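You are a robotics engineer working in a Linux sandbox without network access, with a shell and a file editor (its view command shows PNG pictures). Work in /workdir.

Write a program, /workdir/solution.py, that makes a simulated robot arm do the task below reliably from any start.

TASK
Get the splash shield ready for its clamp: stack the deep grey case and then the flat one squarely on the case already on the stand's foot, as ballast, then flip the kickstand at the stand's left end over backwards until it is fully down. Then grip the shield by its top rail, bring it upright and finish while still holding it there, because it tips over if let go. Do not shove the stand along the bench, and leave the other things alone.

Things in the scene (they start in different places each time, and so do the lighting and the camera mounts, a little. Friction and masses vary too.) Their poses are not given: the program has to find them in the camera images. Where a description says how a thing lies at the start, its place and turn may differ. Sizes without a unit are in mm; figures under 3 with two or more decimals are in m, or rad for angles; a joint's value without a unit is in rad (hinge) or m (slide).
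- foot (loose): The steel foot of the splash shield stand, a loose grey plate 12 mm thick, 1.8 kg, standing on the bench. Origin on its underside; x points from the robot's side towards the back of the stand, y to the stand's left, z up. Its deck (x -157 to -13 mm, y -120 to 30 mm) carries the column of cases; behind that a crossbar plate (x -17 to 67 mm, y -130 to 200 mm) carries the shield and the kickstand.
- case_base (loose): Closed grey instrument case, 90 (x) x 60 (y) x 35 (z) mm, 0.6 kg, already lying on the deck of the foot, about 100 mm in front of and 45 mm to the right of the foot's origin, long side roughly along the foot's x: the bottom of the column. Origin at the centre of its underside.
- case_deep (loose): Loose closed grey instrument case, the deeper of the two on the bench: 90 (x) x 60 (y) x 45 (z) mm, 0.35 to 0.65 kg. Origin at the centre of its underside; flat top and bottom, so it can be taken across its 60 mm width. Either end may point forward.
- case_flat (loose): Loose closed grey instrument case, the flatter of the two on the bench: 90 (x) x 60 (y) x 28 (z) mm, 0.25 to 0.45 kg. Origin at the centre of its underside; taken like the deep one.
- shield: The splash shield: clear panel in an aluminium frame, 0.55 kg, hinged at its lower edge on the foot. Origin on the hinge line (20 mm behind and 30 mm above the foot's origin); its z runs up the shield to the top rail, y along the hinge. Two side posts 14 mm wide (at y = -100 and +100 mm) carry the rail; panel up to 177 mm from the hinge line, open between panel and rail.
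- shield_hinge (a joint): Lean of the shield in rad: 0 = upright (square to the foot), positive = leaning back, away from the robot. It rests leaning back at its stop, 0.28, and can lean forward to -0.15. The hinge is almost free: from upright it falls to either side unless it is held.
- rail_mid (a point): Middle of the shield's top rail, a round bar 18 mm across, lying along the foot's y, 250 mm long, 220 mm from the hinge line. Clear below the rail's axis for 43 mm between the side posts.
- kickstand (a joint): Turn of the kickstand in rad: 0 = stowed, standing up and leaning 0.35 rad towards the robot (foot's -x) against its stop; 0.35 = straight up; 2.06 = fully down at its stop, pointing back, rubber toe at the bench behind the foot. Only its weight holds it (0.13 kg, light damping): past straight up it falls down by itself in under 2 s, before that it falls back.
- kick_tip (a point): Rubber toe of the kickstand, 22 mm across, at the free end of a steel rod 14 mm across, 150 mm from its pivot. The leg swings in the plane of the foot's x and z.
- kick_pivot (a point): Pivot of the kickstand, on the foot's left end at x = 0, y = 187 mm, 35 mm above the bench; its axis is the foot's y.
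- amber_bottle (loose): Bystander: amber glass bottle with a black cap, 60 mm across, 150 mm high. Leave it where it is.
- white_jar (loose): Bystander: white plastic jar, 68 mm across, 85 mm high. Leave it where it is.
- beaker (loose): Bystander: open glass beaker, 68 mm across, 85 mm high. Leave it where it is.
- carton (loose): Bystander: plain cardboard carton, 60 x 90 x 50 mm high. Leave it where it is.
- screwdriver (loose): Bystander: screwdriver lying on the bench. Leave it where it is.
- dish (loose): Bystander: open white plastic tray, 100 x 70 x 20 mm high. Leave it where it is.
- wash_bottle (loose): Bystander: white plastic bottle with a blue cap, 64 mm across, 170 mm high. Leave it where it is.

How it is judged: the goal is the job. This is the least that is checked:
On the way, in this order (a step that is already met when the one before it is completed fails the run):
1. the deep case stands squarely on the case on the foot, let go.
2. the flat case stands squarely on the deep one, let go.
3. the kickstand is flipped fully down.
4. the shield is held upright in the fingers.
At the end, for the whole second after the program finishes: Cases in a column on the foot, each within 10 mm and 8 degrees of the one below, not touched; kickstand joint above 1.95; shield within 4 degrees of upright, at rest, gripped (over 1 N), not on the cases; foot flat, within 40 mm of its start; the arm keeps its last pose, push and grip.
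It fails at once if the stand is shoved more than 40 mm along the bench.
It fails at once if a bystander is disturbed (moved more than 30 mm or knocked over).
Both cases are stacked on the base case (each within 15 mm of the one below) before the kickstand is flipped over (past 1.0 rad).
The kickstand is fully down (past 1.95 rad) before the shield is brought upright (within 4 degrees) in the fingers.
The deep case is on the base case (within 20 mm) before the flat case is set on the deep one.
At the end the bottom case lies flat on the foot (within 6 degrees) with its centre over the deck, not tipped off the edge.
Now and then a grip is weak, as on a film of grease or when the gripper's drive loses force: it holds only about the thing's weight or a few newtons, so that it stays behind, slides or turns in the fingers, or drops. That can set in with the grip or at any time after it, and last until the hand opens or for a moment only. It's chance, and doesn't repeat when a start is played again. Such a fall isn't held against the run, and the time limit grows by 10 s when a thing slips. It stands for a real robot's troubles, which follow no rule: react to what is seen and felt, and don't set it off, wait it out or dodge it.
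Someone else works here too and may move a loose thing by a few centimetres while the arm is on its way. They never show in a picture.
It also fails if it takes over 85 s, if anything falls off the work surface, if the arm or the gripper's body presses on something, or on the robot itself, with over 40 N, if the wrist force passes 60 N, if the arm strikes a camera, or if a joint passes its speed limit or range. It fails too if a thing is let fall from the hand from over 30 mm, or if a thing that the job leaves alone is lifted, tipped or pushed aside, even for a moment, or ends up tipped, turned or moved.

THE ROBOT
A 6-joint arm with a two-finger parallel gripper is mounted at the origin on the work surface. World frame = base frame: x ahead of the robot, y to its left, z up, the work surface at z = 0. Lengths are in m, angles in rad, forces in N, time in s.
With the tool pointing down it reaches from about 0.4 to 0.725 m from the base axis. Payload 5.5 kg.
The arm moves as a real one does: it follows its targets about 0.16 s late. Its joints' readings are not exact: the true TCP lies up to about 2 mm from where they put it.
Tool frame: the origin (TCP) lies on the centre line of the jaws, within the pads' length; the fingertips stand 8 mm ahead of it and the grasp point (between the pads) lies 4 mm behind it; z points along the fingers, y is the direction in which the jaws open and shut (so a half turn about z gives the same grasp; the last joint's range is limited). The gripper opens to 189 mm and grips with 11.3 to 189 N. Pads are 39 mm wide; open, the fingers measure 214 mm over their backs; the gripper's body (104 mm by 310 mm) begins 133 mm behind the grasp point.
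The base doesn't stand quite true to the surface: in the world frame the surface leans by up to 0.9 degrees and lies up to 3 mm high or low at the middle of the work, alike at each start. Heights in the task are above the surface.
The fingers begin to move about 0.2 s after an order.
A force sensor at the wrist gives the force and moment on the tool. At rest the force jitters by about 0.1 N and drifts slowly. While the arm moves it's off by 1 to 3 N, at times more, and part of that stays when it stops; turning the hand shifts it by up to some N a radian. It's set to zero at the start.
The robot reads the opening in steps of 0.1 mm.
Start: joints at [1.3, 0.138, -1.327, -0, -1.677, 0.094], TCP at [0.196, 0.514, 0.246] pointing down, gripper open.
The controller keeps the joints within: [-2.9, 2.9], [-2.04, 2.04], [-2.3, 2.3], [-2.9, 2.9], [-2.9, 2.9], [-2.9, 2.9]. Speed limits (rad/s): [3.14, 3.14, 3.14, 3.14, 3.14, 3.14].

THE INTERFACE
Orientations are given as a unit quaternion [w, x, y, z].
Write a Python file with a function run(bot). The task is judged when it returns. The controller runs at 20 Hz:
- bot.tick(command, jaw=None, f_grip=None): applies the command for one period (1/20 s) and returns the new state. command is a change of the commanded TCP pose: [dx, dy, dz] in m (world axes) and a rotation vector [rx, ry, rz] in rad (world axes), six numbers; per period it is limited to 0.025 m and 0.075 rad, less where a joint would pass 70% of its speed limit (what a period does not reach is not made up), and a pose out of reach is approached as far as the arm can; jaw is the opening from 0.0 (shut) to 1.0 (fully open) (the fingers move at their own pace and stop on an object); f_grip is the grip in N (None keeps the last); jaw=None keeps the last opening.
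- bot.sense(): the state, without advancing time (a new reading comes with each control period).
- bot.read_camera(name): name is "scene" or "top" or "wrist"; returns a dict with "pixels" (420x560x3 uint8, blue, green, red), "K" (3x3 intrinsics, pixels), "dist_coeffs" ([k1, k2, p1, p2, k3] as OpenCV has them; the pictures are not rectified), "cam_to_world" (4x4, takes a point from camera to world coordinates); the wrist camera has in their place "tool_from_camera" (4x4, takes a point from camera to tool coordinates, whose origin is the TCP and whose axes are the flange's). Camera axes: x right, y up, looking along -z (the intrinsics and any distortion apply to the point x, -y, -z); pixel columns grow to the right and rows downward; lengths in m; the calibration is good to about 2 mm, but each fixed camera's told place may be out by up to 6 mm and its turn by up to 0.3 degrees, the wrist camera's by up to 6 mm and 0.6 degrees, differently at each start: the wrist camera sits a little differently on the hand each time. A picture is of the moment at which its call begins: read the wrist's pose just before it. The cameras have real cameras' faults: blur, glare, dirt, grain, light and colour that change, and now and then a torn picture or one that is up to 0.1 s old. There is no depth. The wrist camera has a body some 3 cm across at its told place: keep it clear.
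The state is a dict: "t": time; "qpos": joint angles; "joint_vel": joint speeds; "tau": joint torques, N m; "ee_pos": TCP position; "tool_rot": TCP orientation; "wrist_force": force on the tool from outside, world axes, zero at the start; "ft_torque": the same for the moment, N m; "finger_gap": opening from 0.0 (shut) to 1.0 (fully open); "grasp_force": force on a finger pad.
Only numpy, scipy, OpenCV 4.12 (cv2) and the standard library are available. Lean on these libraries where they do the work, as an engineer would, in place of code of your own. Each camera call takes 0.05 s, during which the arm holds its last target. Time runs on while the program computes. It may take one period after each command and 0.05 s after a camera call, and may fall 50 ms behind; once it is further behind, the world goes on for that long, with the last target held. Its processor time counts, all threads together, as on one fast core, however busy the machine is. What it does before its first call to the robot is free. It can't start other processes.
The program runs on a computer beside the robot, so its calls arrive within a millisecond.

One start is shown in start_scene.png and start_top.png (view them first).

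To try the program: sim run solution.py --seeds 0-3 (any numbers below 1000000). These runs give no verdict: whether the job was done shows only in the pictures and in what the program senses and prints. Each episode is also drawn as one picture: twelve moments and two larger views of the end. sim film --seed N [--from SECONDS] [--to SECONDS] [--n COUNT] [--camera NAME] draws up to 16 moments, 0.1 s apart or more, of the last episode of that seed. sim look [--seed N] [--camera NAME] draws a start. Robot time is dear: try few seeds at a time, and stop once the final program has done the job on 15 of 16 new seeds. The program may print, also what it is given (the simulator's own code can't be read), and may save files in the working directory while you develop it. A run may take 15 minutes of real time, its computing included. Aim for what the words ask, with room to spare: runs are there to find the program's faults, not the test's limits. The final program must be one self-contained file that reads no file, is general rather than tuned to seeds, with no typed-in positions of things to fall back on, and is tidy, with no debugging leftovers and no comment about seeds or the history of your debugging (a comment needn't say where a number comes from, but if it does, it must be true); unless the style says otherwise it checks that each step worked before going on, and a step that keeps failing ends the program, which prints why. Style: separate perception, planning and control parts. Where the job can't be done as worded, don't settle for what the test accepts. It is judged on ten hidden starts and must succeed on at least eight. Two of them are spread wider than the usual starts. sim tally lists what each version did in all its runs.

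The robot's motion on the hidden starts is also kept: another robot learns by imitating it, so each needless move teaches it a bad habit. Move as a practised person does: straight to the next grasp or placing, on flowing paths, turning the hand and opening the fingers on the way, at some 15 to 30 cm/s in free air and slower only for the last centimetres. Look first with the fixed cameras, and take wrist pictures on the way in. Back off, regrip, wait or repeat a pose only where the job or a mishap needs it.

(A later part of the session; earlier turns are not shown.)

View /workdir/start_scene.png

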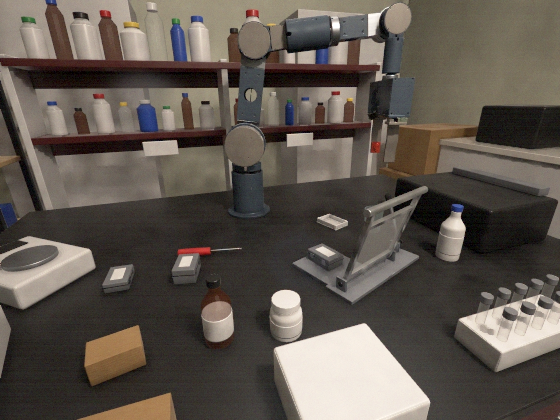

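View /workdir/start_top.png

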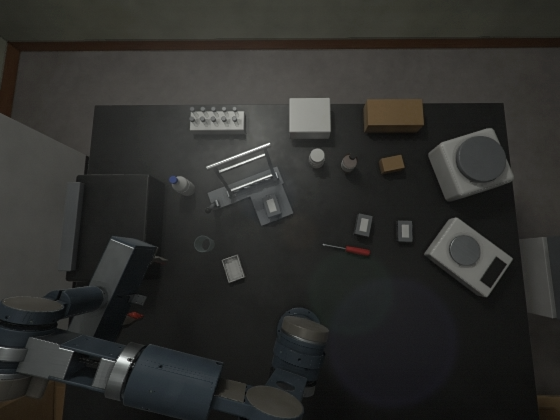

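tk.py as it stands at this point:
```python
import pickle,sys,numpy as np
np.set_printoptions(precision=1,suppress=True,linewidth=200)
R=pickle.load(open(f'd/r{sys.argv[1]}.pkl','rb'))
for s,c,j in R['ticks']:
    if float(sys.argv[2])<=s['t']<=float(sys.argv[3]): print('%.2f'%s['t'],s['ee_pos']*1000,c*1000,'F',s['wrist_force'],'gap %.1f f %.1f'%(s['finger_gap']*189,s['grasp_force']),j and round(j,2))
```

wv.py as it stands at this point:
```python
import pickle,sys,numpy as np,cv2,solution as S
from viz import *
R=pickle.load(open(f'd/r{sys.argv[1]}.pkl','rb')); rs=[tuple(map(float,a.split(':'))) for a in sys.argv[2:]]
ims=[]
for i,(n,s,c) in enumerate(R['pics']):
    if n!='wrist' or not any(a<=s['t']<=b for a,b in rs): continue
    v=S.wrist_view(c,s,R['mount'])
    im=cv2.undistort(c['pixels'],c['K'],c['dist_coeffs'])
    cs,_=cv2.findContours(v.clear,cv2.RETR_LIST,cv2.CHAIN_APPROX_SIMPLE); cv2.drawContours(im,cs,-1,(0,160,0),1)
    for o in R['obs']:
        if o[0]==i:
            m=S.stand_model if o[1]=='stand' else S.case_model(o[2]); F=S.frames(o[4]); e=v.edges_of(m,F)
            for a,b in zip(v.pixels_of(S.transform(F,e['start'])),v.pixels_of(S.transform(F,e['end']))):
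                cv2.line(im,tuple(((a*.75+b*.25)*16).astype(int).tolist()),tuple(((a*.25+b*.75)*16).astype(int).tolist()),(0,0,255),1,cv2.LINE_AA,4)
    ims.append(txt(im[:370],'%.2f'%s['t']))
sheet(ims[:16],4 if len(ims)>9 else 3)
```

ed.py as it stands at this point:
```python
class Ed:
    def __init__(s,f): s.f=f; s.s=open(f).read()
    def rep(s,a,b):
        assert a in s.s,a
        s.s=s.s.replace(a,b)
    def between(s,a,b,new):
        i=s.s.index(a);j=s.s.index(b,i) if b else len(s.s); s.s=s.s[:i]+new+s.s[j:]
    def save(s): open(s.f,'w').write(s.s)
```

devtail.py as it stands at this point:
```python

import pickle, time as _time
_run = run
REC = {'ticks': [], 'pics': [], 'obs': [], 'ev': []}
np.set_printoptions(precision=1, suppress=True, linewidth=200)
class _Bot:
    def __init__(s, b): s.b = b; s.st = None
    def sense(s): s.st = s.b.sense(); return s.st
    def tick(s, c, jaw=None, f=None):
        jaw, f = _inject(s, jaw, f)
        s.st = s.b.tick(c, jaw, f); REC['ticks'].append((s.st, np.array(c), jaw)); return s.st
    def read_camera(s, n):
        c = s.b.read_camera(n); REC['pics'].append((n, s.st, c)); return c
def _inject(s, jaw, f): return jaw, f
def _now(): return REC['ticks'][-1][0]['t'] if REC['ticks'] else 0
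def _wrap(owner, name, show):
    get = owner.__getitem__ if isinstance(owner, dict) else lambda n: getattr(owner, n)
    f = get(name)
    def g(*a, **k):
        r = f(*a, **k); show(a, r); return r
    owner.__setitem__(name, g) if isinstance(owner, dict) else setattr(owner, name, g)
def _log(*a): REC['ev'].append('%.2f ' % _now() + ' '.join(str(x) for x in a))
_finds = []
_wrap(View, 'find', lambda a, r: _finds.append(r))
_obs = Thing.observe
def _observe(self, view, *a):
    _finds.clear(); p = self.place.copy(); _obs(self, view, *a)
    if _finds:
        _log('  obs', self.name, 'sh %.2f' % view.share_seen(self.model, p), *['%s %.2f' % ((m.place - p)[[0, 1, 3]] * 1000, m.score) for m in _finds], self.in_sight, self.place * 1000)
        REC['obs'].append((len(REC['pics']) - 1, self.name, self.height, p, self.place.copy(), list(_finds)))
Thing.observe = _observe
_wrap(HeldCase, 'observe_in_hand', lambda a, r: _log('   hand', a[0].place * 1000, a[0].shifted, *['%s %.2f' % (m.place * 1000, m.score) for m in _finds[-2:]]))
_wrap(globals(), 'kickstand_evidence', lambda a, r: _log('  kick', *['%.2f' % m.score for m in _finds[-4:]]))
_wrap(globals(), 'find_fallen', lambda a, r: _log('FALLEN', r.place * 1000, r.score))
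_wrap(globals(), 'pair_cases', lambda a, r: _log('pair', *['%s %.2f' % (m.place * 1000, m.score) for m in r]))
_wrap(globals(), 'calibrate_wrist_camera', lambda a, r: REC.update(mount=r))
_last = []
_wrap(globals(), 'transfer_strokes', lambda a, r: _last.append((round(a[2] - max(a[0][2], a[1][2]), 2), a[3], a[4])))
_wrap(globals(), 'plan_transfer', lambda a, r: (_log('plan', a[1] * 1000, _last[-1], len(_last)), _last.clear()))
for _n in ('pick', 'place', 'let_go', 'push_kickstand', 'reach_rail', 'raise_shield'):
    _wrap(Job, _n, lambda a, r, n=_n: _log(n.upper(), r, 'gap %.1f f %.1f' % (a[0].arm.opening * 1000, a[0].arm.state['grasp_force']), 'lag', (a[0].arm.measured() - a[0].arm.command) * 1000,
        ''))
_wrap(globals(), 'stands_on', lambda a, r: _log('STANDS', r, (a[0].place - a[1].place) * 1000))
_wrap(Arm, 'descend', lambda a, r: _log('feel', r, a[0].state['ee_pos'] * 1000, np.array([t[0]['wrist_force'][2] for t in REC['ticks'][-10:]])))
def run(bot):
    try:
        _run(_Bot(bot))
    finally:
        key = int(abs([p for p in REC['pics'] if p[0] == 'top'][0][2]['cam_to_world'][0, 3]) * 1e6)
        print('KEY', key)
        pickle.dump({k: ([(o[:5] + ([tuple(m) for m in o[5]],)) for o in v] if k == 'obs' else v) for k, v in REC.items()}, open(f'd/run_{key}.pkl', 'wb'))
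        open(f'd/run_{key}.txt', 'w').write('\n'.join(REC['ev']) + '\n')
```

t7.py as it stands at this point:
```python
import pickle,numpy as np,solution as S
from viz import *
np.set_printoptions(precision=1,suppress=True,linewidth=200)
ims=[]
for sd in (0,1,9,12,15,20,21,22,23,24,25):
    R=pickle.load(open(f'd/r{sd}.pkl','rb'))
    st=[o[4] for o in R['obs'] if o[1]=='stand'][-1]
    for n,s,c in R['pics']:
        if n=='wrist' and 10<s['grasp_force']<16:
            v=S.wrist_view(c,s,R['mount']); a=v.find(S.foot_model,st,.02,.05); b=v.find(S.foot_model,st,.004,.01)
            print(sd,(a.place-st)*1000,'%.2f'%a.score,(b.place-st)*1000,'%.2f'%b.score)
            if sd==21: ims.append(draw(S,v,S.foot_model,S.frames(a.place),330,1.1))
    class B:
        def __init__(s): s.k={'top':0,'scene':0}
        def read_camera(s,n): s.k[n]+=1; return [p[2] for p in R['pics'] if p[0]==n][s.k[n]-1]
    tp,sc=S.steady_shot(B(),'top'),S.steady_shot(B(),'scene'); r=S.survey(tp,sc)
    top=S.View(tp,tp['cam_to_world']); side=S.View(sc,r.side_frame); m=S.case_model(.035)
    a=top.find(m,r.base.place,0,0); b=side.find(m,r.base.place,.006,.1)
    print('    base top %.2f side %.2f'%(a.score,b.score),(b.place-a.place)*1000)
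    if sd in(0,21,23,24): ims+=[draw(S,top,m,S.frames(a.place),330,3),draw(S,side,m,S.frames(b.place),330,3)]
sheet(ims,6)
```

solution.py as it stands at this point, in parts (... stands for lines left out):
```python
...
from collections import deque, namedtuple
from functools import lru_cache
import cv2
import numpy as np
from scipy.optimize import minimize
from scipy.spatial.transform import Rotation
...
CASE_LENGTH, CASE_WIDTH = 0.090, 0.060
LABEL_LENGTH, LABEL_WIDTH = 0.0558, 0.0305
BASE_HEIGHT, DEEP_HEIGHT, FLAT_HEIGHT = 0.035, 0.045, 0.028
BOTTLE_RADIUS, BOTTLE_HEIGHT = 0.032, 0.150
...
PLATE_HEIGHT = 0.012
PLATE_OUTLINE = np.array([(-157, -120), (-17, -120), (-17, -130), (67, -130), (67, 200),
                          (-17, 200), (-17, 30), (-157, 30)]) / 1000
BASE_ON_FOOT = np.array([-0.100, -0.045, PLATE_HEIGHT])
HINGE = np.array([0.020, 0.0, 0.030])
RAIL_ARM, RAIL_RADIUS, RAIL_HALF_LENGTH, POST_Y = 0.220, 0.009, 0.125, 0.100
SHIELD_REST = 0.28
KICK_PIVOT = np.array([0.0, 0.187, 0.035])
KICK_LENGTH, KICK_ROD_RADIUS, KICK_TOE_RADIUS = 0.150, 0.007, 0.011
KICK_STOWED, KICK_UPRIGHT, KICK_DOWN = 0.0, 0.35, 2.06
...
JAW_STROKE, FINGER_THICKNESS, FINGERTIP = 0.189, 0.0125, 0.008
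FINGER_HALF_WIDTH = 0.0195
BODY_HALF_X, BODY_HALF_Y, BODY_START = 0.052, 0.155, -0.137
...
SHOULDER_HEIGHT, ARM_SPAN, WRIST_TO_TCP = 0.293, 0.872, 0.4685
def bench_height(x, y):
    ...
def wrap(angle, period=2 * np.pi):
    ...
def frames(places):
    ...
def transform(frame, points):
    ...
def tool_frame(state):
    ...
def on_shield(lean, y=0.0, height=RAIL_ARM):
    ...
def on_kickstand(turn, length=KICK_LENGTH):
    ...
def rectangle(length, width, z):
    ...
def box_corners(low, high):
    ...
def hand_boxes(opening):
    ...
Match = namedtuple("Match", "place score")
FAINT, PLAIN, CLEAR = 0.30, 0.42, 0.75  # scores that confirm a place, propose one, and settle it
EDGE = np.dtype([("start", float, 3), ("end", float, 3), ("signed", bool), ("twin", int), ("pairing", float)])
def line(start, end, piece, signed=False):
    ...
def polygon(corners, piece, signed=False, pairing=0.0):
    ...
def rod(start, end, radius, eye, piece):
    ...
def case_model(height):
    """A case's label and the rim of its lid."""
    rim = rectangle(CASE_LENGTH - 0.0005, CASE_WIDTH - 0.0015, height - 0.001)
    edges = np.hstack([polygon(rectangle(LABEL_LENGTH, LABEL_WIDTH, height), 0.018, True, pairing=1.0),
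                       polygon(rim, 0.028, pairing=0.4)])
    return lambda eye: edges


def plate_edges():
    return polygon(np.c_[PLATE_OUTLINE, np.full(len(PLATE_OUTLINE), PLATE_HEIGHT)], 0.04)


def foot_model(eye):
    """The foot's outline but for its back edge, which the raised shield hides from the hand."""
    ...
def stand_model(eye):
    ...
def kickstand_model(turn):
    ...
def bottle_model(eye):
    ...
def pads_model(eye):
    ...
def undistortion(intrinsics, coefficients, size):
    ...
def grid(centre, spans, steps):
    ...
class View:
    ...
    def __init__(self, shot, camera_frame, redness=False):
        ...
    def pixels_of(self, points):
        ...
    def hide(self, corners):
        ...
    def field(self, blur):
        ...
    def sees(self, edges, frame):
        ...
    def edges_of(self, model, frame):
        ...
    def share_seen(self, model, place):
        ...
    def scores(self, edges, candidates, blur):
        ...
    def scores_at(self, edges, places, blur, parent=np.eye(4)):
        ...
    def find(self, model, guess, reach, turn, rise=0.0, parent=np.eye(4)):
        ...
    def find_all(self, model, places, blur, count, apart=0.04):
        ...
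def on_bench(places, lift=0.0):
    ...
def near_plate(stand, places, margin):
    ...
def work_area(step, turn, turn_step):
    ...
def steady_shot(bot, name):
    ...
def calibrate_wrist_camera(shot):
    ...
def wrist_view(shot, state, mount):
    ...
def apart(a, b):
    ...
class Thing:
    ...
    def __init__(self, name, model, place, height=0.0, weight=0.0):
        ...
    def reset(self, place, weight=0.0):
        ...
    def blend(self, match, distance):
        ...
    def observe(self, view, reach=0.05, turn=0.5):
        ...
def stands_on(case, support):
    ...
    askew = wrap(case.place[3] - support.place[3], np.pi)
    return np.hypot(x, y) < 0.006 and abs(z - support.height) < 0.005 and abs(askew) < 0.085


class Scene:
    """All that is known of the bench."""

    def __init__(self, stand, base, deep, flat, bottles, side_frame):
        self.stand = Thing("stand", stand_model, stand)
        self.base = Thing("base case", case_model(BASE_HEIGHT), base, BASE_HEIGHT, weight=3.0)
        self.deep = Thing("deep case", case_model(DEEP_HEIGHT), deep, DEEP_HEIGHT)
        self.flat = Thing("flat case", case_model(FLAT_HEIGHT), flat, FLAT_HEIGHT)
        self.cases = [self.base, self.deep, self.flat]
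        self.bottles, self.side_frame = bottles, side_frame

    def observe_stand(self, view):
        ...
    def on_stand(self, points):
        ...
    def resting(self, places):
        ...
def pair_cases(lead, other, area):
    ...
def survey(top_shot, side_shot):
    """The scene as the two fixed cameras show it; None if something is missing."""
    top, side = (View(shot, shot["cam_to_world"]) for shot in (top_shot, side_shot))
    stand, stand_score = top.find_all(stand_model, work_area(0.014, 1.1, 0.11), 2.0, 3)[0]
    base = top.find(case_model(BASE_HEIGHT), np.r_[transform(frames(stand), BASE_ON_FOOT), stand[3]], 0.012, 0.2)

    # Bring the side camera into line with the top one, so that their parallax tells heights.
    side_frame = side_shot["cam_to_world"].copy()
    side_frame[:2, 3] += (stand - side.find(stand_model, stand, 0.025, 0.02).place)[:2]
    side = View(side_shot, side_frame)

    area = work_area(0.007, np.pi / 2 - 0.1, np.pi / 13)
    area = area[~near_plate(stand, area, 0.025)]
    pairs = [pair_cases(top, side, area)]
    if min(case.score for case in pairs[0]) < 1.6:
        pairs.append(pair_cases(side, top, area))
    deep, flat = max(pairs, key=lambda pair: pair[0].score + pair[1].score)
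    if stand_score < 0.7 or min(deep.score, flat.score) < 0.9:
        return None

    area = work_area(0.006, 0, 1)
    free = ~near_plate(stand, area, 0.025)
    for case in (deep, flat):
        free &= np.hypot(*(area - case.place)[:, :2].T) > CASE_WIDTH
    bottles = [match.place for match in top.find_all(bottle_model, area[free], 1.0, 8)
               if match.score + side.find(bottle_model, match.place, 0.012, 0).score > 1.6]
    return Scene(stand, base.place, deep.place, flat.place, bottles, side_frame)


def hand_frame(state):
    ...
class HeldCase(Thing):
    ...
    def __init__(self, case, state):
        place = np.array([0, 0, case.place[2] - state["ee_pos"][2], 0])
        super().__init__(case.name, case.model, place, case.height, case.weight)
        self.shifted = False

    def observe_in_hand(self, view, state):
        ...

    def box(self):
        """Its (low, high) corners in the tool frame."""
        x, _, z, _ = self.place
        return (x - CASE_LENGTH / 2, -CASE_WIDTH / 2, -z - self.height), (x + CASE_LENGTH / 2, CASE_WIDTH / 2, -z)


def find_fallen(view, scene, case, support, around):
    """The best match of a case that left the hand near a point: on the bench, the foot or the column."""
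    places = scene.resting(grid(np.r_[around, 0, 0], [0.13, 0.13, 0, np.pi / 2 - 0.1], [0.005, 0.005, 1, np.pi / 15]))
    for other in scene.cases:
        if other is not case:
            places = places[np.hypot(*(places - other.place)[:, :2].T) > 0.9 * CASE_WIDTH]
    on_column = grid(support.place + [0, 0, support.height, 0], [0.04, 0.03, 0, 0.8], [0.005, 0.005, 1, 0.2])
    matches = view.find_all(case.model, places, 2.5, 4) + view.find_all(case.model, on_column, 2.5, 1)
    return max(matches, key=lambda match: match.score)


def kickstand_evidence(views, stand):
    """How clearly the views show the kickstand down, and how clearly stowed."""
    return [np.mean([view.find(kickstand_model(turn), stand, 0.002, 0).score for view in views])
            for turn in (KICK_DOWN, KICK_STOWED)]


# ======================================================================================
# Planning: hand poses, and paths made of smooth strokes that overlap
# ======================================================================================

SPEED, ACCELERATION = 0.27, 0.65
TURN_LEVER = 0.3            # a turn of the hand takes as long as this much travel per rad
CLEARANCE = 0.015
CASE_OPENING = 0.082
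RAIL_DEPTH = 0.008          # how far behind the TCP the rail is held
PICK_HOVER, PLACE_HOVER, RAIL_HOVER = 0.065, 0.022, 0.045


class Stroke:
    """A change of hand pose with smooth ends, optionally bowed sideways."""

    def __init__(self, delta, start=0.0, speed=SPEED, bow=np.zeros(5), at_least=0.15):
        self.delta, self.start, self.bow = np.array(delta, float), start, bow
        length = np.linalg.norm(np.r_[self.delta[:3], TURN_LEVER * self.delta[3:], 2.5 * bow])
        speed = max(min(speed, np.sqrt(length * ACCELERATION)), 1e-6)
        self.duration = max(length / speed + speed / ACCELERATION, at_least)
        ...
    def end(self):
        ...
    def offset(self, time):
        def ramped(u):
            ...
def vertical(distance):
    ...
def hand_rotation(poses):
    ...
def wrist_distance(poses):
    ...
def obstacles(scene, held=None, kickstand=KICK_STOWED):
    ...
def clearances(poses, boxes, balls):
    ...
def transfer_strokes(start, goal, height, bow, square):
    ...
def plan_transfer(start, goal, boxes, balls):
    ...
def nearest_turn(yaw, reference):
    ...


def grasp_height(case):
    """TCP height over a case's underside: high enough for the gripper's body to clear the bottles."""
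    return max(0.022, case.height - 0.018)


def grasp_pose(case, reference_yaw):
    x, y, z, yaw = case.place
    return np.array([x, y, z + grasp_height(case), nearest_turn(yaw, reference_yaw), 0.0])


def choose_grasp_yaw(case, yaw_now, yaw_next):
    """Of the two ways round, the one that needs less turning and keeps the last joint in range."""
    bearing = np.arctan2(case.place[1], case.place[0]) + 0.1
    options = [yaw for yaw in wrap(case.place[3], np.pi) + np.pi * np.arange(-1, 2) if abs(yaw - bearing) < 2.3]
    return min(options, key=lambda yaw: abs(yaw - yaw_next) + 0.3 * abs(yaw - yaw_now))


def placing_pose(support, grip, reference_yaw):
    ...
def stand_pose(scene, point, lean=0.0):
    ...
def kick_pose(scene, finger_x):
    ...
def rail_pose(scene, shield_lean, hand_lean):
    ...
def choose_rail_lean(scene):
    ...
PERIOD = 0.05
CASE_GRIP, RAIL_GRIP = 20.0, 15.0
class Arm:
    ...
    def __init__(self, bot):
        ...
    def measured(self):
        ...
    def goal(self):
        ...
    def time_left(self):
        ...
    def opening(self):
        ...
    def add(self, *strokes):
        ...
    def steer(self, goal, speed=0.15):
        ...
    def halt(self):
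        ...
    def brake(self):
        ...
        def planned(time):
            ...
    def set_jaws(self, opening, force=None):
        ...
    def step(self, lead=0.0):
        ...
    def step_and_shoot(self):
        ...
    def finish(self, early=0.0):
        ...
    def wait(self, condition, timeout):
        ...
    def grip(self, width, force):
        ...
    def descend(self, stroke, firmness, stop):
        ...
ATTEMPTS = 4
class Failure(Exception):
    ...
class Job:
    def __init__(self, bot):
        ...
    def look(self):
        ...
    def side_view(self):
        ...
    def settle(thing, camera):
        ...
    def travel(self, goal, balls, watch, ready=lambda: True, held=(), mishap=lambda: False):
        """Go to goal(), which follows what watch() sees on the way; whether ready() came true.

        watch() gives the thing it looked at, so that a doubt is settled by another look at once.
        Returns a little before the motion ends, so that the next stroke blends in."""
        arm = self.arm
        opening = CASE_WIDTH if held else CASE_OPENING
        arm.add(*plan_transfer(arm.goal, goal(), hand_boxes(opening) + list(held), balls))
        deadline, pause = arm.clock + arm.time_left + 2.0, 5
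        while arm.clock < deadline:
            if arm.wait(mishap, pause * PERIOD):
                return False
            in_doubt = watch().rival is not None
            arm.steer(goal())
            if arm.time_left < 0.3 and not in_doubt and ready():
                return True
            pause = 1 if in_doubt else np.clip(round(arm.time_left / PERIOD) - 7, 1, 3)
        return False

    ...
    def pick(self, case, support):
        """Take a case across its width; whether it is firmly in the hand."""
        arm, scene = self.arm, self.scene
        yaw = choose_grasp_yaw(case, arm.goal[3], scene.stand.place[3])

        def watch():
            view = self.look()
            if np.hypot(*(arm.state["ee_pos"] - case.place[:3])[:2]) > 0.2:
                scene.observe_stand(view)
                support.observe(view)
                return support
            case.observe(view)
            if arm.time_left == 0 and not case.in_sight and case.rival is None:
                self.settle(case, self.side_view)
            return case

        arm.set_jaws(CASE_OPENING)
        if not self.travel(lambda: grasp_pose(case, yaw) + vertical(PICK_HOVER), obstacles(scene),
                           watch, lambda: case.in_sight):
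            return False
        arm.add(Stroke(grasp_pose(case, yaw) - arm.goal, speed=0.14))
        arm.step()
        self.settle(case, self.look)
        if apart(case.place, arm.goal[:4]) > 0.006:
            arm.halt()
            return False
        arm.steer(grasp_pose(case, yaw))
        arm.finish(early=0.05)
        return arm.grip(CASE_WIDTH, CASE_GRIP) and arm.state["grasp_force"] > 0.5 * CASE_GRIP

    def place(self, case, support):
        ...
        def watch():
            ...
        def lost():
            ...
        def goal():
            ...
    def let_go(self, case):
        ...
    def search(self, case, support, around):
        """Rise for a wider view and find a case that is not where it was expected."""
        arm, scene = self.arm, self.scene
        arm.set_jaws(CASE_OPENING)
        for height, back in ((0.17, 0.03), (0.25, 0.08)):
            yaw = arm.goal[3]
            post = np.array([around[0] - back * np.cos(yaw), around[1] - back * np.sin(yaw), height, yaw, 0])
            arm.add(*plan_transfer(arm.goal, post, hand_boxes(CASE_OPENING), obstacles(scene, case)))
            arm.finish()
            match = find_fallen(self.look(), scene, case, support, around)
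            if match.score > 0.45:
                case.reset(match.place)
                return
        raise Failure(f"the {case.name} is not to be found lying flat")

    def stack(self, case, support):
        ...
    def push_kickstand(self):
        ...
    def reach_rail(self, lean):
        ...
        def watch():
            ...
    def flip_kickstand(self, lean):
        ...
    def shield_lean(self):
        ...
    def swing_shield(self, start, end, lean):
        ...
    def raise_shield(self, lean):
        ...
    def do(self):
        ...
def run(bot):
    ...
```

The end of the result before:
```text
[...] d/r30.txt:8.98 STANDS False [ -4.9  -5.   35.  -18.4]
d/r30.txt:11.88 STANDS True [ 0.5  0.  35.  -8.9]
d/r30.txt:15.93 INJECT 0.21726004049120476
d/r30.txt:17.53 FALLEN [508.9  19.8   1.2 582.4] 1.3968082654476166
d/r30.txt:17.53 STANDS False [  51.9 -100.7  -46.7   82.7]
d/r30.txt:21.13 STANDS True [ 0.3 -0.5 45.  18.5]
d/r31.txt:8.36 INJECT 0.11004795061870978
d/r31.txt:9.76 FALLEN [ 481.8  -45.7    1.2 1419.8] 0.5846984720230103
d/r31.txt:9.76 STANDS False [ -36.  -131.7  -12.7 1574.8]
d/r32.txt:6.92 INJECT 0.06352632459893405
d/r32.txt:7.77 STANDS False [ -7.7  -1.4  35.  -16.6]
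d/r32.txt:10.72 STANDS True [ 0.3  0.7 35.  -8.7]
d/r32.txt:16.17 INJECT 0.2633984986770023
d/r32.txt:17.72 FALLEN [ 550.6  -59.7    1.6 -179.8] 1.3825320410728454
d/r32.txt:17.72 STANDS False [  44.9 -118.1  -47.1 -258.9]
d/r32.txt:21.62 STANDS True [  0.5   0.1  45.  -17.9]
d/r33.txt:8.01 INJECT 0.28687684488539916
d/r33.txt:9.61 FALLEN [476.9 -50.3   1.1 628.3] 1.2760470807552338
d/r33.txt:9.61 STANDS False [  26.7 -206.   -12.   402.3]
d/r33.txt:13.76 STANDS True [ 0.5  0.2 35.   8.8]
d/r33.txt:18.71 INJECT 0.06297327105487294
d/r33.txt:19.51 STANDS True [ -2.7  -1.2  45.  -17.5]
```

```bash
cd /workdir; sed -n '/INJECT/,$p' d/r31.txt | cut -c1-170; sed -n '/INJECT/,/STANDS/p' d/r3{0,2,3}.txt | cut -c1-170| grep -v obs; python3 tk.py 31 11.5 13;  python3 wv.py 31 9.7:12.4
```

View /workdir/m.png

View /workdir/pics/film_35_31.png

```text
8.36 INJECT 0.11004795061870978
8.51    hand [ -0.5   0.2 -27.9   2. ] False [ -0.7  -0.1 -27.9   2. ] 1.03 [ -2.3   0.2 -31.8   2. ] 1.07
8.51   obs base case sh 0.50 [-0.7 -0.7  0. ] 0.61 True [ 517.8   86.1   13.9 -155. ]
8.66    hand [ -0.5  -0.1 -39.5   2. ] True [  6.7  -0.3 -27.9  11.3] 0.76 [ -0.5  -0.1 -39.5   2. ] 0.97
8.96 feel True [516.3  83.5 100.2] [-5.8 -5.7 -3.8 -4.8  2.1 -0.7 -1.7  0.3  0.5  0.2]
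8.96 PLACE False gap 43.0 f 0.0 lag [-2.  -2.6  1.8  4.6 -0.9] 
8.96 plan [ 486.7   88.2  170.  -155.     0. ] (np.float64(0.0), 0, False) 1
9.76 FALLEN [ 481.8  -45.7    1.2 1419.8] 0.5846984720230103
9.76 STANDS False [ -36.  -131.7  -12.7 1574.8]
9.76 plan [ 481.8  -45.7   93.2 1419.8    0. ] (np.float64(0.0), 0, False) 1
10.11   obs deep case sh 1.00 [-0.8  0.  30.7] 0.58 [-0.8  0.  30.7] 0.58 True [ 481.   -45.7    1.2 1450.5]
10.36   obs deep case sh 0.85 [ -0.4   0.  -15.4] 0.48 [ -0.4   0.  -15.4] 0.48 True [ 480.9  -45.7    1.2 1443.5]
10.61   obs deep case sh 0.50 [ 9.  -1.6 30.8] 0.31 [ 44.5  -5.7 -46.2] 0.55 False [ 480.9  -45.7    1.2 1443.5]
11.01   obs deep case sh 0.55 [ 2.   2.  45.8] 0.41 [  1.6   1.2 -15.3] 0.41 True [ 481.4  -45.2    1.2 1454.9]
11.26   obs deep case sh 0.75 [ 1.6  0.  15.1] 0.51 [ 1.6  0.  15.1] 0.51 True [ 482.   -45.2    1.2 1460.9]
11.51   obs deep case sh 0.95 [ -0.8   0.4 -14.4] 0.52 [ -0.8   0.4 -14.4] 0.52 True [ 481.7  -45.     1.2 1455.5]
11.76   obs deep case sh 1.00 [ -0.3   0.7 -51.8] 0.43 [ -0.3   0.7 -51.8] 0.43 True [ 481.6  -44.8    1.2 1442.2]
11.91   obs deep case sh 1.00 [  0.    0.  -85.6] 0.38 [ 27.2  -3.2 -36.7] 0.36 True [ 481.6  -44.8    1.2 1427.1]
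8.13 INJECT 0.09670319964620318
8.28    hand [ -1.   -0.3 -27.9  -0.2] False [ -1.6  -0.5 -27.9  -0.2] 1.08 [ -1.6  -0.5 -28.5  -0.2] 1.08
8.68 feel True [460.9 119.5  89.6] [-2.3 -3.4 -2.8 -5.6  1.4  4.7  0.2  0.6  1.4 33.9]
8.68 PLACE True gap 60.3 f 19.8 lag [ 3.4 -1.  12.3  0.1 -1.2] 
8.98 LET_GO None gap 76.2 f 0.0 lag [-0.5  0.3 -1.1  0.1 -0.9] 
8.98 STANDS False [ -4.9  -5.   35.  -18.4]
15.93 INJECT 0.21726004049120476
16.08    hand [ -1.2  -0.5 -22.8   2. ] False [ -1.   -0.7 -22.8  -6. ] 0.93 [ -0.4  -0.4 -21.5   4. ] 0.95
16.33    hand [ -1.2  -0.5 -22.8   2. ] False [  8.7  -1.8 -22.8  62.2] 0.25 [  5.7  -0.7 -41.2   2. ] 0.27
16.53 PLACE False gap 43.0 f 0.0 lag [ 13.1 -36.4   2.5 -56.8  -0.1] 
16.53 plan [453.4  39.9 170.  474.1   0. ] (np.float64(0.0), 0, False) 1
17.53 FALLEN [508.9  19.8   1.2 582.4] 1.3968082654476166
17.53 STANDS False [  51.9 -100.7  -46.7   82.7]
6.92 INJECT 0.06352632459893405
7.12    hand [ -0.4  -0.3 -27.6  -4.2] False [ -0.4  -0.3 -27.6  -4.2] 1.14 [ -1.4  -0.3 -30.1  -4.2] 1.18
7.47 feel True [506.   56.4  90.9] [-2.7 -5.5 -4.6 -4.7 -3.7  0.2  0.4  1.6  1.5 32.3]
7.47 PLACE True gap 60.2 f 19.9 lag [ 0.2 -1.6 12.4 -8.2  0.2] 
7.77 LET_GO None gap 76.2 f 0.0 lag [ 0.4  0.7 -1.8 -0.1  0.2] 
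7.77 STANDS False [ -7.7  -1.4  35.  -16.6]
16.17 INJECT 0.2633984986770023
16.32    hand [  0.2  -0.3 -22.9   1.4] False [  0.5  -0.3 -22.9  -6.5] 1.06 [  0.2  -0.3 -23.5   3.3] 1.07
16.57    hand [  0.2  -0.3 -22.9   1.4] False [  7.7  -0.  -22.9 -76.3] 0.19 [  3.2   3.4 -44.1   1.4] 0.20
16.77 PLACE False gap 43.0 f 0.0 lag [  5.2 -34.9   2.9 -86.3   0.2] 
16.77 plan [ 492.4  -70.8  170.  -117.4    0. ] (np.float64(0.0), 0, False) 1
17.72 FALLEN [ 550.6  -59.7    1.6 -179.8] 1.3825320410728454
17.72 STANDS False [  44.9 -118.1  -47.1 -258.9]
8.01 INJECT 0.28687684488539916
8.16    hand [ -0.7  -0.2 -27.8   2.4] False [ -1.1  -0.2 -27.8   2.4] 0.90 [  0.4  -0.2 -25.6   2.4] 0.94
8.41    hand [ -0.7  -0.2 -27.8   2.4] False [ -4.4  -5.7 -27.8  77.5] 0.27 [  8.1  -7.1 -41.5   2.4] 0.26
8.61 PLACE False gap 43.0 f 0.0 lag [  3.2 -34.9   3.5  67.8  -2.6] 
8.61 plan [423.5  -2.  170.  399.    0. ] (np.float64(0.0), 0, False) 1
9.61 FALLEN [476.9 -50.3   1.1 628.3] 1.2760470807552338
9.61 STANDS False [  26.7 -206.   -12.   402.3]
18.71 INJECT 0.06297327105487294
18.76    hand [ -0.7  -0.2 -22.8  17.4] False [ -1.1  -0.2 -22.8  17.4] 1.02 [ -1.7   0.1 -24.9  17.4] 1.06
19.21 feel True [454.6 157.4 125.5] [-2.2 -1.3 -3.8 -2.1 -1.  -1.9 -1.5 -1.4  1.2 23.4]
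19.21 PLACE True gap 59.4 f 21.1 lag [ 3.2  0.1  8.1 -2.6  1.3] 
19.51 LET_GO None gap 76.1 f 0.0 lag [ 0.  -0.  -1.7 -1.6 -0.8] 
19.51 STANDS True [ -2.7  -1.2  45.  -17.5]
11.51 [481.6  -9.9 154.6] [ -0.1  -5.5 -11.4   0.   -0.   65.8] F [ 1.4 -0.6  1.8] gap 82.1 f 0.0 0.43
11.61 [482.  -17.6 141.6] [ -0.2  -5.5 -11.1   0.    0.   64.1] F [ 1.3  0.3 -2. ] gap 82.1 f 0.0 0.43
11.66 [481.9 -20.9 135.4] [-0.2 -3.6 -6.6  0.   0.  40.7] F [0.6 0.9 1.6] gap 82.1 f 0.0 0.43
11.71 [481.9 -24.5 128.4] [-0.2 -3.3 -5.7  0.   0.  37.3] F [1.2 0.3 0.5] gap 82.1 f 0.0 0.43
11.76 [481.8 -28.1 121.5] [-0.2 -4.  -6.4  0.   0.  46.5] F [ 0.7  0.1 -0.4] gap 82.1 f 0.0 0.43
11.86 [481.3 -34.8 109.3] [-0.1 -2.5 -4.8  0.   0.  27.8] F [-0.5 -1.4 -1.6] gap 82.1 f 0.0 0.43
11.91 [481.1 -37.2 105.1] [-0.1 -1.  -7.2  0.   0.   5.8] F [-1.2 -0.2  1.7] gap 82.1 f 0.0 0.43
12.01 [481.1 -40.7  96.2] [ -0.   -0.2 -10.1   0.    0.   -3.8] F [-0.6  0.3 -0.6] gap 82.1 f 0.0 0.43
12.06 [481.3 -41.7  91.7] [-0.   0.  -7.   0.   0.  -5.4] F [-1.5  0.9  2.6] gap 82.1 f 0.0 0.43
12.11 [481.7 -42.4  85.4] [ 0.   0.  -7.   0.   0.  -5.3] F [0.1 0.4 1.6] gap 82.1 f 0.0 0.43
12.16 [481.9 -43.   78.3] [ 0.   0.  -7.   0.   0.  -2.1] F [-0.1  0.9  0.2] gap 82.1 f 0.0 0.43
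12.21 [481.8 -43.4  71. ] [ 0.   0.  -7.   0.   0.  -0.1] F [-2.7 -0.4  0.3] gap 82.1 f 0.0 0.43
12.26 [481.7 -43.7  63.6] [ 0.  0. -7.  0.  0.  0.] F [-0.1  0.8 -1.9] gap 82.1 f 0.0 0.43
12.31 [481.7 -44.   56.2] [ 0.   0.  -6.5  0.   0.   0. ] F [ 1.3  0.2 -1.1] gap 82.1 f 0.0 0.43
```

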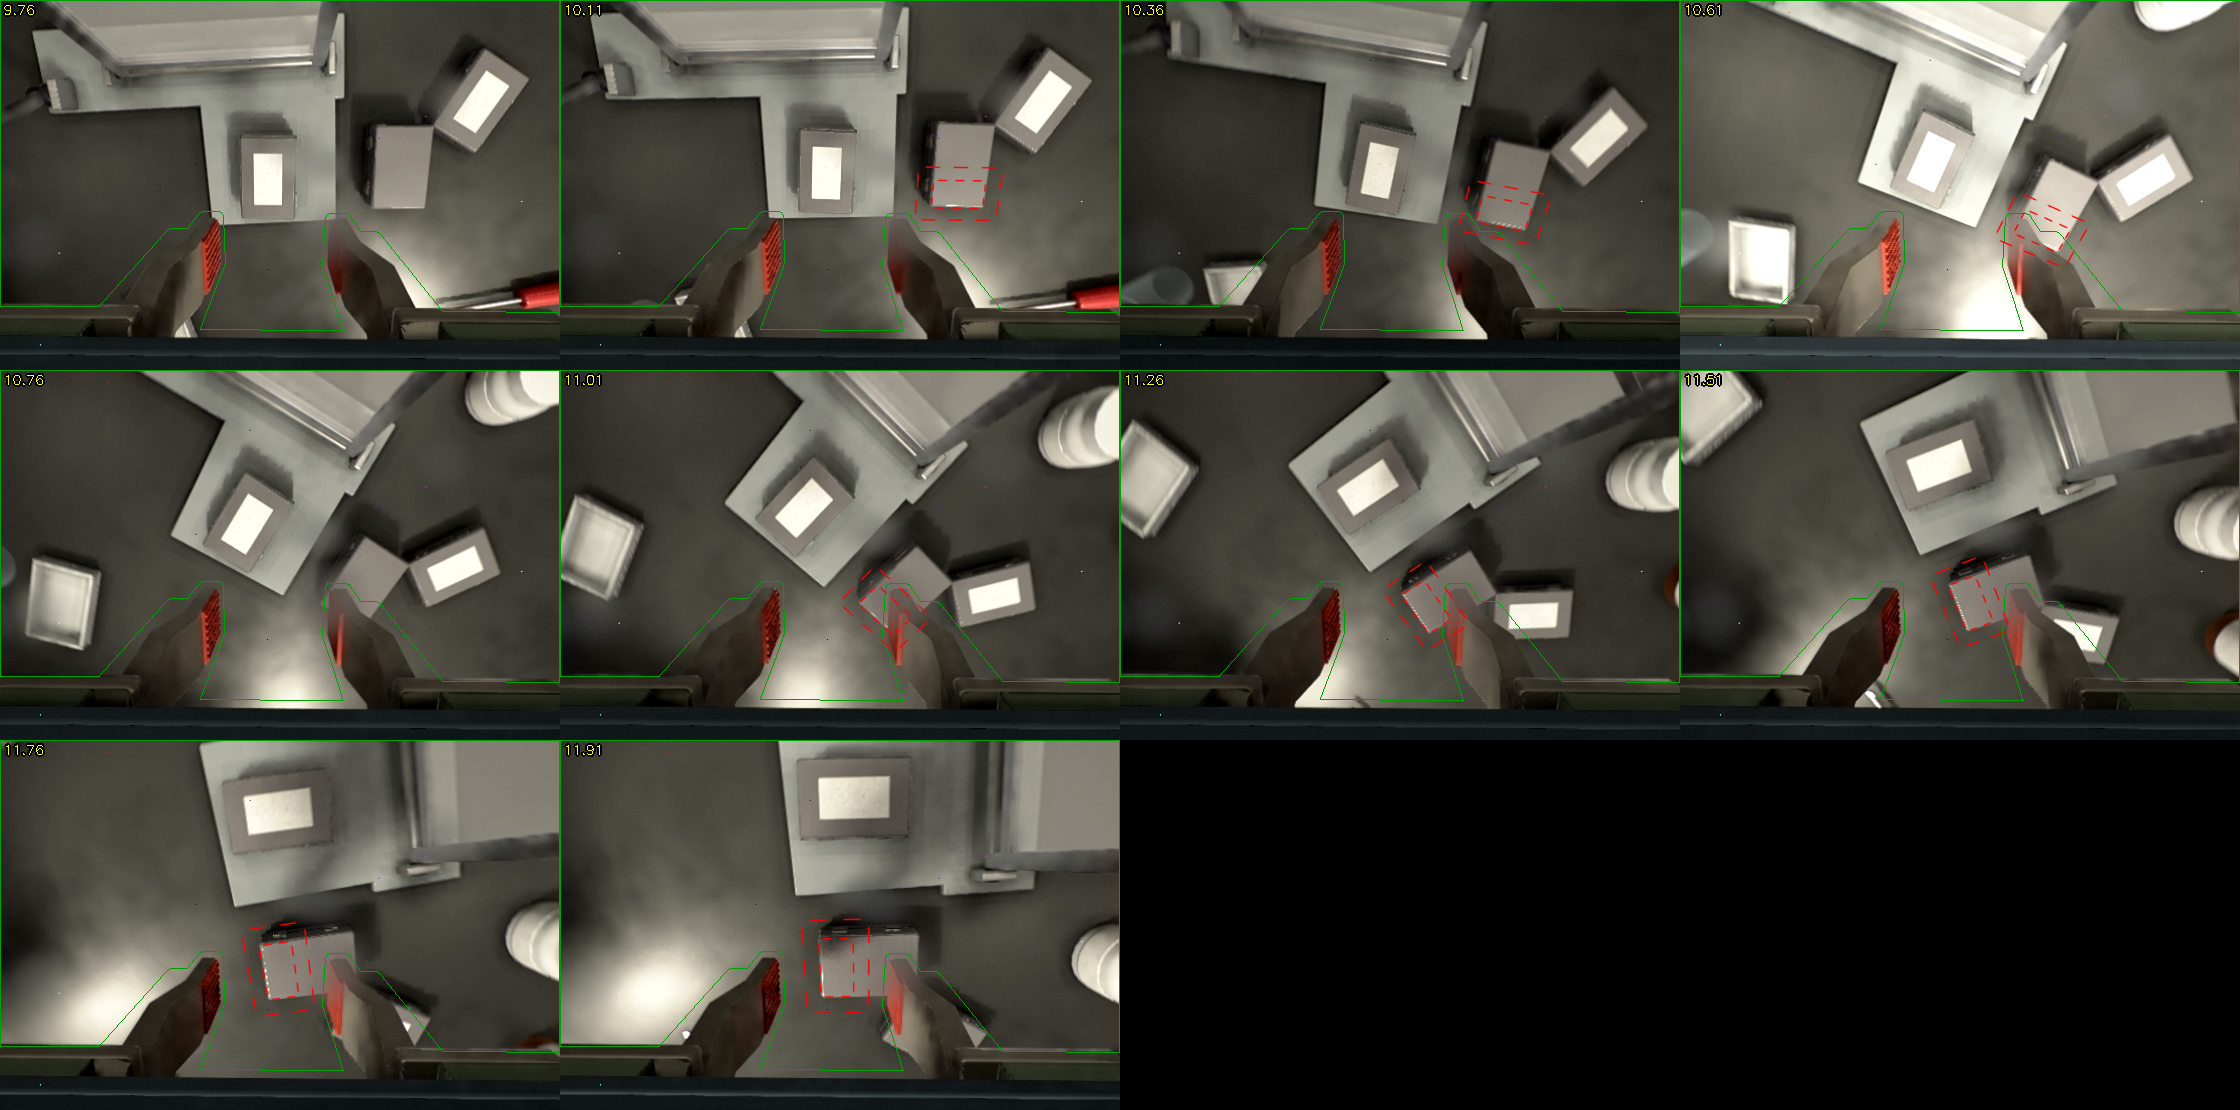

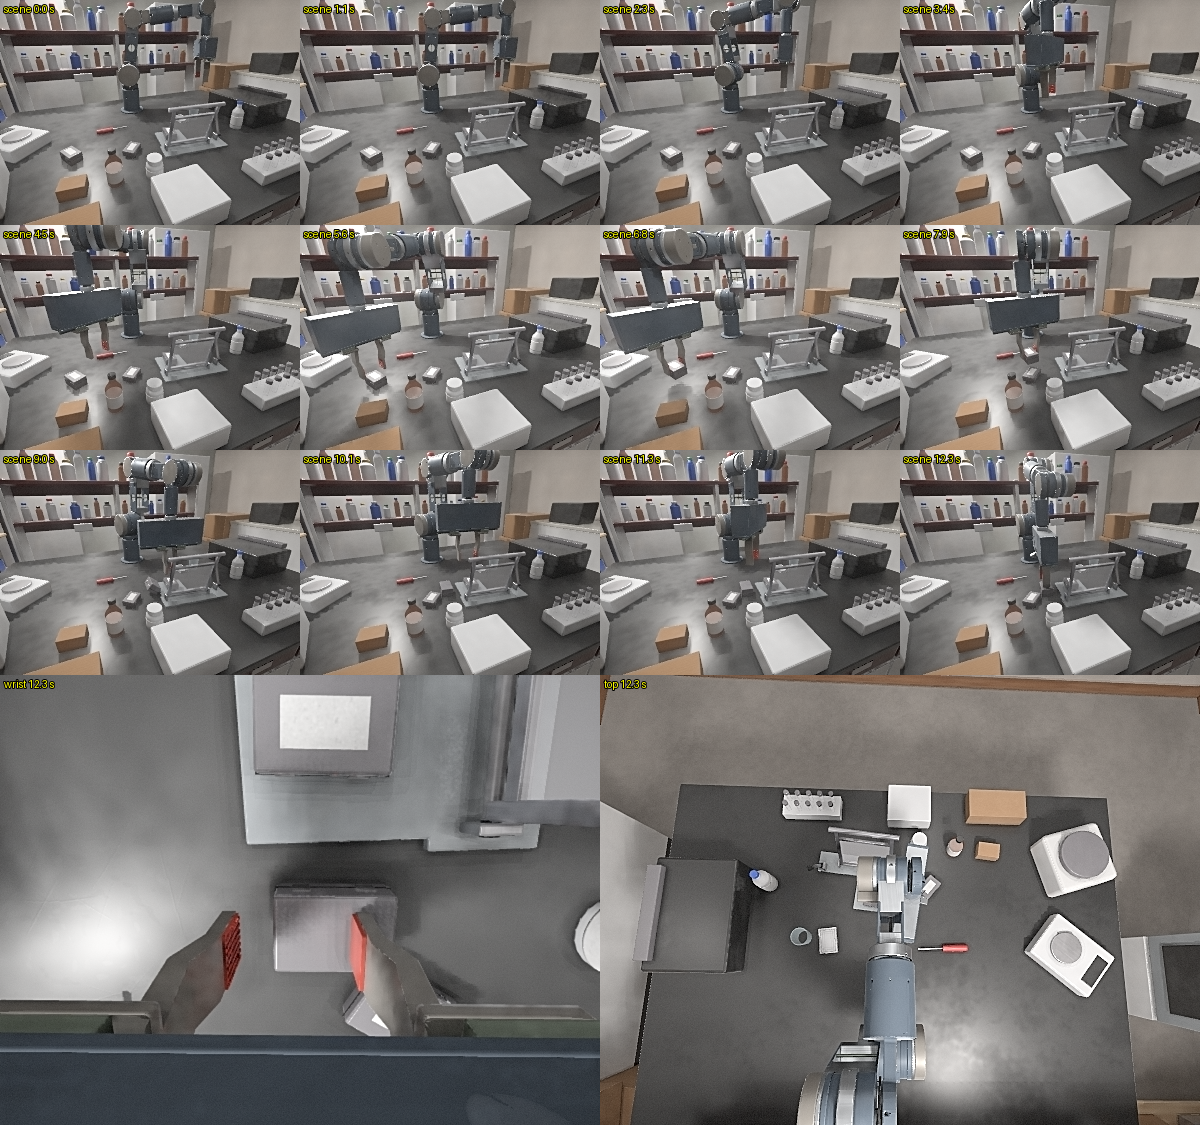

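```bash
cd /workdir; python3 - <<'E'
from ed import Ed
e=Ed('solution.py');rep,between=e.rep,e.between
rep("def plate_edges",'''def blank_model(width, height):
    """The upper face of a case that shows no label."""
    edges = polygon(rectangle(CASE_LENGTH - 0.0005, width - 0.001, height - 0.001), 0.02, pairing=0.8)
    return lambda eye: edges


def plate_edges''')
between("def find_fallen","def kickstand_evidence",'''def find_fallen(view, scene, case, support, around):
    """Where a case lies flat near a point, on the bench, the foot or the column.

    Gives its place and the model that fits it, or None."""
    places = grid(np.r_[around, 0, 0], [0.15, 0.15, 0, np.pi / 2 - 0.1], [0.005, 0.005, 1, np.pi / 15])
    for other in scene.cases:
        if other is not case:
            places = places[np.hypot(*(places - other.place)[:, :2].T) > 0.7 * CASE_WIDTH]
    places = scene.resting(places)
    on_column = grid(support.place + [0, 0, support.height, 0], [0.04, 0.04, 0, 0.8], [0.005, 0.005, 1, 0.2])

    def best(model):
        matches = view.find_all(model, places, 2.5, 5) + view.find_all(model, on_column, 2.5, 1)
        return max((match for match in matches if is_new(model, match.place)), key=lambda match: match.score)

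    def is_new(model, place):
        """Not a look-alike, such as the carton, that stood there from the start."""
        if near_plate(scene.stand.place, place, 0.0)[0] or np.hypot(*(place - case.place)[:2]) < 0.05:
            return True
        return scene.start_view.find(model, place, 0.006, 0).score < CLEAR

    labelled, blank = case_model(case.height), blank_model(CASE_WIDTH, case.height)
    match = best(labelled)
    if match.score > 0.9:
        return match.place, labelled
    match = best(blank)
    if match.score > max(0.65, best(blank_model(case.height, CASE_WIDTH)).score):
        return match.place, blank
    return None


''')
rep("return max((match for match in matches if is_new(model, match.place)), key=lambda match: match.score)","return max((match for match in matches if is_new(model, match.place)), key=lambda match: match.score)")
rep("bottles, side_frame):","bottles, start_view, side_frame):");rep("self.bottles, self.side_frame = bottles, side_frame","self.bottles, self.start_view, self.side_frame = bottles, start_view, side_frame");rep("bottles, side_frame)\n","bottles, top, side_frame)\n")
between("            match = find_fallen(self","        raise Failure(f\"the {case.name} is not to be",'''            arm.wait(lambda: np.abs(arm.state["joint_vel"]).max() < 0.1, 0.4)
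            view = self.look()
            for other in scene.cases:
                if other is not case:
                    self.settle(other, lambda: view)
            found = find_fallen(view, scene, case, support, around)
            if found:
                case.reset(found[0])
                case.model = found[1]
                return
''')
rep("self.settle(other, lambda: view)","other.observe(view, 0.02, 0.3)")
between("def grasp_pose","def choose_grasp_yaw",'''def grasp_pose(case, reference_yaw, along=0.0):
    """The hand across the case's width, some way along it from its middle."""
    x, y, z, _ = case.place
    yaw = nearest_turn(case.place[3], reference_yaw)
    return np.array([x + along * np.cos(yaw), y + along * np.sin(yaw), z + grasp_height(case), yaw, 0.0])


def choose_grasp_offset(case, yaw, balls):
    """How far along the case to grip so that the hand fits among its neighbours; the middle if it does."""
    offsets = [0.0, -0.012, 0.012, -0.024, 0.024]
    poses = np.array([grasp_pose(case, yaw, along) + vertical(rise) for along in offsets for rise in (0, 0.03, 0.06)])
    room = clearances(poses, hand_boxes(CASE_OPENING), balls).reshape(len(offsets), -1).min(1)
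    best = np.argmax(np.minimum(room, 0.003))
    if room[best] < -0.002:
        raise Failure(f"there is no room for the hand at the {case.name}")
    return offsets[best]


''')
rep('''        yaw = choose_grasp_yaw(case, arm.goal[3], scene.stand.place[3])
''','''        yaw = choose_grasp_yaw(case, arm.goal[3], scene.stand.place[3])
        along = choose_grasp_offset(case, yaw, obstacles(scene, case))

        def goal():
            return grasp_pose(case, yaw, along)
''')
rep("lambda: grasp_pose(case, yaw) + vertical(PICK_HOVER), obstacles(scene),\n                           watch, lambda","lambda: goal() + vertical(PICK_HOVER), obstacles(scene), watch, lambda")
rep("Stroke(grasp_pose(case, yaw) - arm.goal","Stroke(goal() - arm.goal");rep("apart(case.place, arm.goal[:4])","apart(goal(), arm.goal)");rep("arm.steer(grasp_pose(case, yaw))","arm.steer(goal())")
rep('''        place = np.array([0, 0, case.place[2] - state["ee_pos"][2], 0])
        super().__init__(case.name, case.model, place, case.height, case.weight)''','''        x, _, z = transform(np.linalg.inv(hand_frame(state)), case.place[:3])
        super().__init__(case.name, case.model, np.array([x, 0, z, 0]), case.height, case.weight)''')
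e.save()
e=Ed('devtail.py');e.rep("_log('FALLEN', r.place * 1000, r.score)","_log('FALLEN', r and r[0] * 1000, r and r[1](0).shape, *['%.2f' % m.score for m in _finds[-40:]])")
e.rep("_wrap(globals(), 'pair_cases'","_wrap(globals(), 'choose_grasp_offset', lambda a, r: r and _log('OFFSET', r))\n_wrap(globals(), 'pair_cases'");e.save()
E
cat > t8.py <<'E'
import pickle,re,time,numpy as np,solution as S
np.set_printoptions(precision=1,suppress=True,linewidth=200)
def load(sd):
    R=pickle.load(open(f'd/r{sd}.pkl','rb'))
    class B:
        def __init__(s): s.k={'top':0,'scene':0}
        def read_camera(s,n): s.k[n]+=1; return [p[2] for p in R['pics'] if p[0]==n][s.k[n]-1]
    return R,S.survey(S.steady_shot(B(),'top'),S.steady_shot(B(),'scene'))
if __name__=='__main__':
  for sd,t,nm in ((31,9.76,'deep'),(33,9.61,'deep'),(22,6.89,'deep'),(0,4.38,'deep'),(0,12.18,'flat'),(0,12.32,'flat'),(24,4.64,'deep'),(24,17.04,'flat'),(24,17.2,'flat')):
    R,sc=load(sd); n,s,c=min([p for p in R['pics'][1:] if p[0]=='wrist'],key=lambda p:abs(p[1]['t']-t))
    v=S.wrist_view(c,s,R['mount']); t0=time.process_time()
    r=S.find_fallen(v,sc,getattr(sc,nm),sc.base,s['ee_pos'][:2])
    print(sd,r and (r[0]*1000,len(r[1](0)),v.find(r[1],r[0],0,0).score),getattr(sc,nm).place*1000,time.process_time()-t0)
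  # kickstand evidence while stowed
  for sd in (0,9,12,15,20,21,22,23,24,25,30,32,33):
    R,sc=load(sd); st=[o[4] for o in R['obs'] if o[1]=='stand'][-1]; fr=sc.side_frame.copy(); fr[:2,3]+=(st-sc.stand.place)[:2]
    sp=[p for p in R['pics'] if p[0]=='scene']
    print(sd,'side stowed',np.array(S.kickstand_evidence([S.View(sp[0][2],fr)],st))*100,'down',np.array(S.kickstand_evidence([S.View(sp[-1][2],fr)],st))*100,end=' ')
    tk=[float(l.split()[0]) for l in R['ev'] if 'PUSH' in l][0]
    n,s,c=[p for p in R['pics'] if p[0]=='wrist' and p[1]['t']<tk][-1]
    print('wrist stowed',np.array(S.kickstand_evidence([S.wrist_view(c,s,R['mount'])],st))*100)
E
OMP_NUM_THREADS=1 python3 t8.py
```

```text
31 (array([ 510.6,  -49.9,    1.3, -136.3]), 14, np.float64(1.3303603104182653)) [ 528.6 -411.2    1.9  573.9] 0.35800966999999995
33 (array([477.3, -50.2,   1.1, 628.3]), 20, np.float64(1.2739127385616302)) [ 416.1 -434.4    1.2 1325.9] 0.168132355
22 (array([ 441.3, -329.9,    1.2,  462.3]), 20, np.float64(1.3197063219547271)) [ 444.4 -337.1    1.3  454.6] 0.08735585999999973
0 (array([ 441.4, -402.2,    1.3, 1400.1]), 14, np.float64(0.9734673159463065)) [ 446.8 -401.2    1.4 1391.6] 0.286578762
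0 (array([ 450.2, -187.5,    1.1, 1288.4]), 14, np.float64(0.9018932001931327)) [ 457.7 -186.7    1.2 1320.7] 0.39771569000000007
0 None [ 457.7 -186.7    1.2 1320.7] 0.3944455370000002
24 (array([ 542.3, -282.8,    1.8, 1188.6]), 14, np.float64(1.1034218413489205)) [ 569.5 -260.6    2.  1179. ] 0.41046929899999984
24 None [ 494.3 -411.6    1.7 1539.3] 0.36744762799999986
24 None [ 494.3 -411.6    1.7 1539.3] 0.36224900899999923
0 side stowed [ 55.  106.6] down [86.4 41.7] wrist stowed [30.6 72.8]
9 side stowed [61.4 69.3] down [91.7 25.4] wrist stowed [39. 87.]
12 side stowed [43.8 60.7] down [117.5  34.2] wrist stowed [47.7 80.6]
15 side stowed [ 42.7 114.8] down [90.4 56. ] wrist stowed [46.5 86. ]
20 side stowed [54.7 37.3] down [123.2  30.6] wrist stowed [48.1 99.4]
21 side stowed [53.4 46.2] down [100.5  31.4] wrist stowed [47. 91.]
22 side stowed [ 51.9 111.4] down [96.2 35.1] wrist stowed [ 34.  104.4]
23 side stowed [ 54.9 111.1] down [91.7 33.6] wrist stowed [ 21.2 111.5]
24 side stowed [47.2 63.8] down [87.  47.5] wrist stowed [43.6 79.8]
25 side stowed [45.4 71.1] down [95.7 51.6] wrist stowed [37.4 88.8]
30 side stowed [53.4 63.5] down [119.5  57.4] wrist stowed [25.6 71.5]
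32 side stowed [43.3 58.2] down [82.  47.4] wrist stowed [37.3 89.1]
33 side stowed [49.5 44.8] down [92.  46.4] wrist stowed [38.7 96.1]
```

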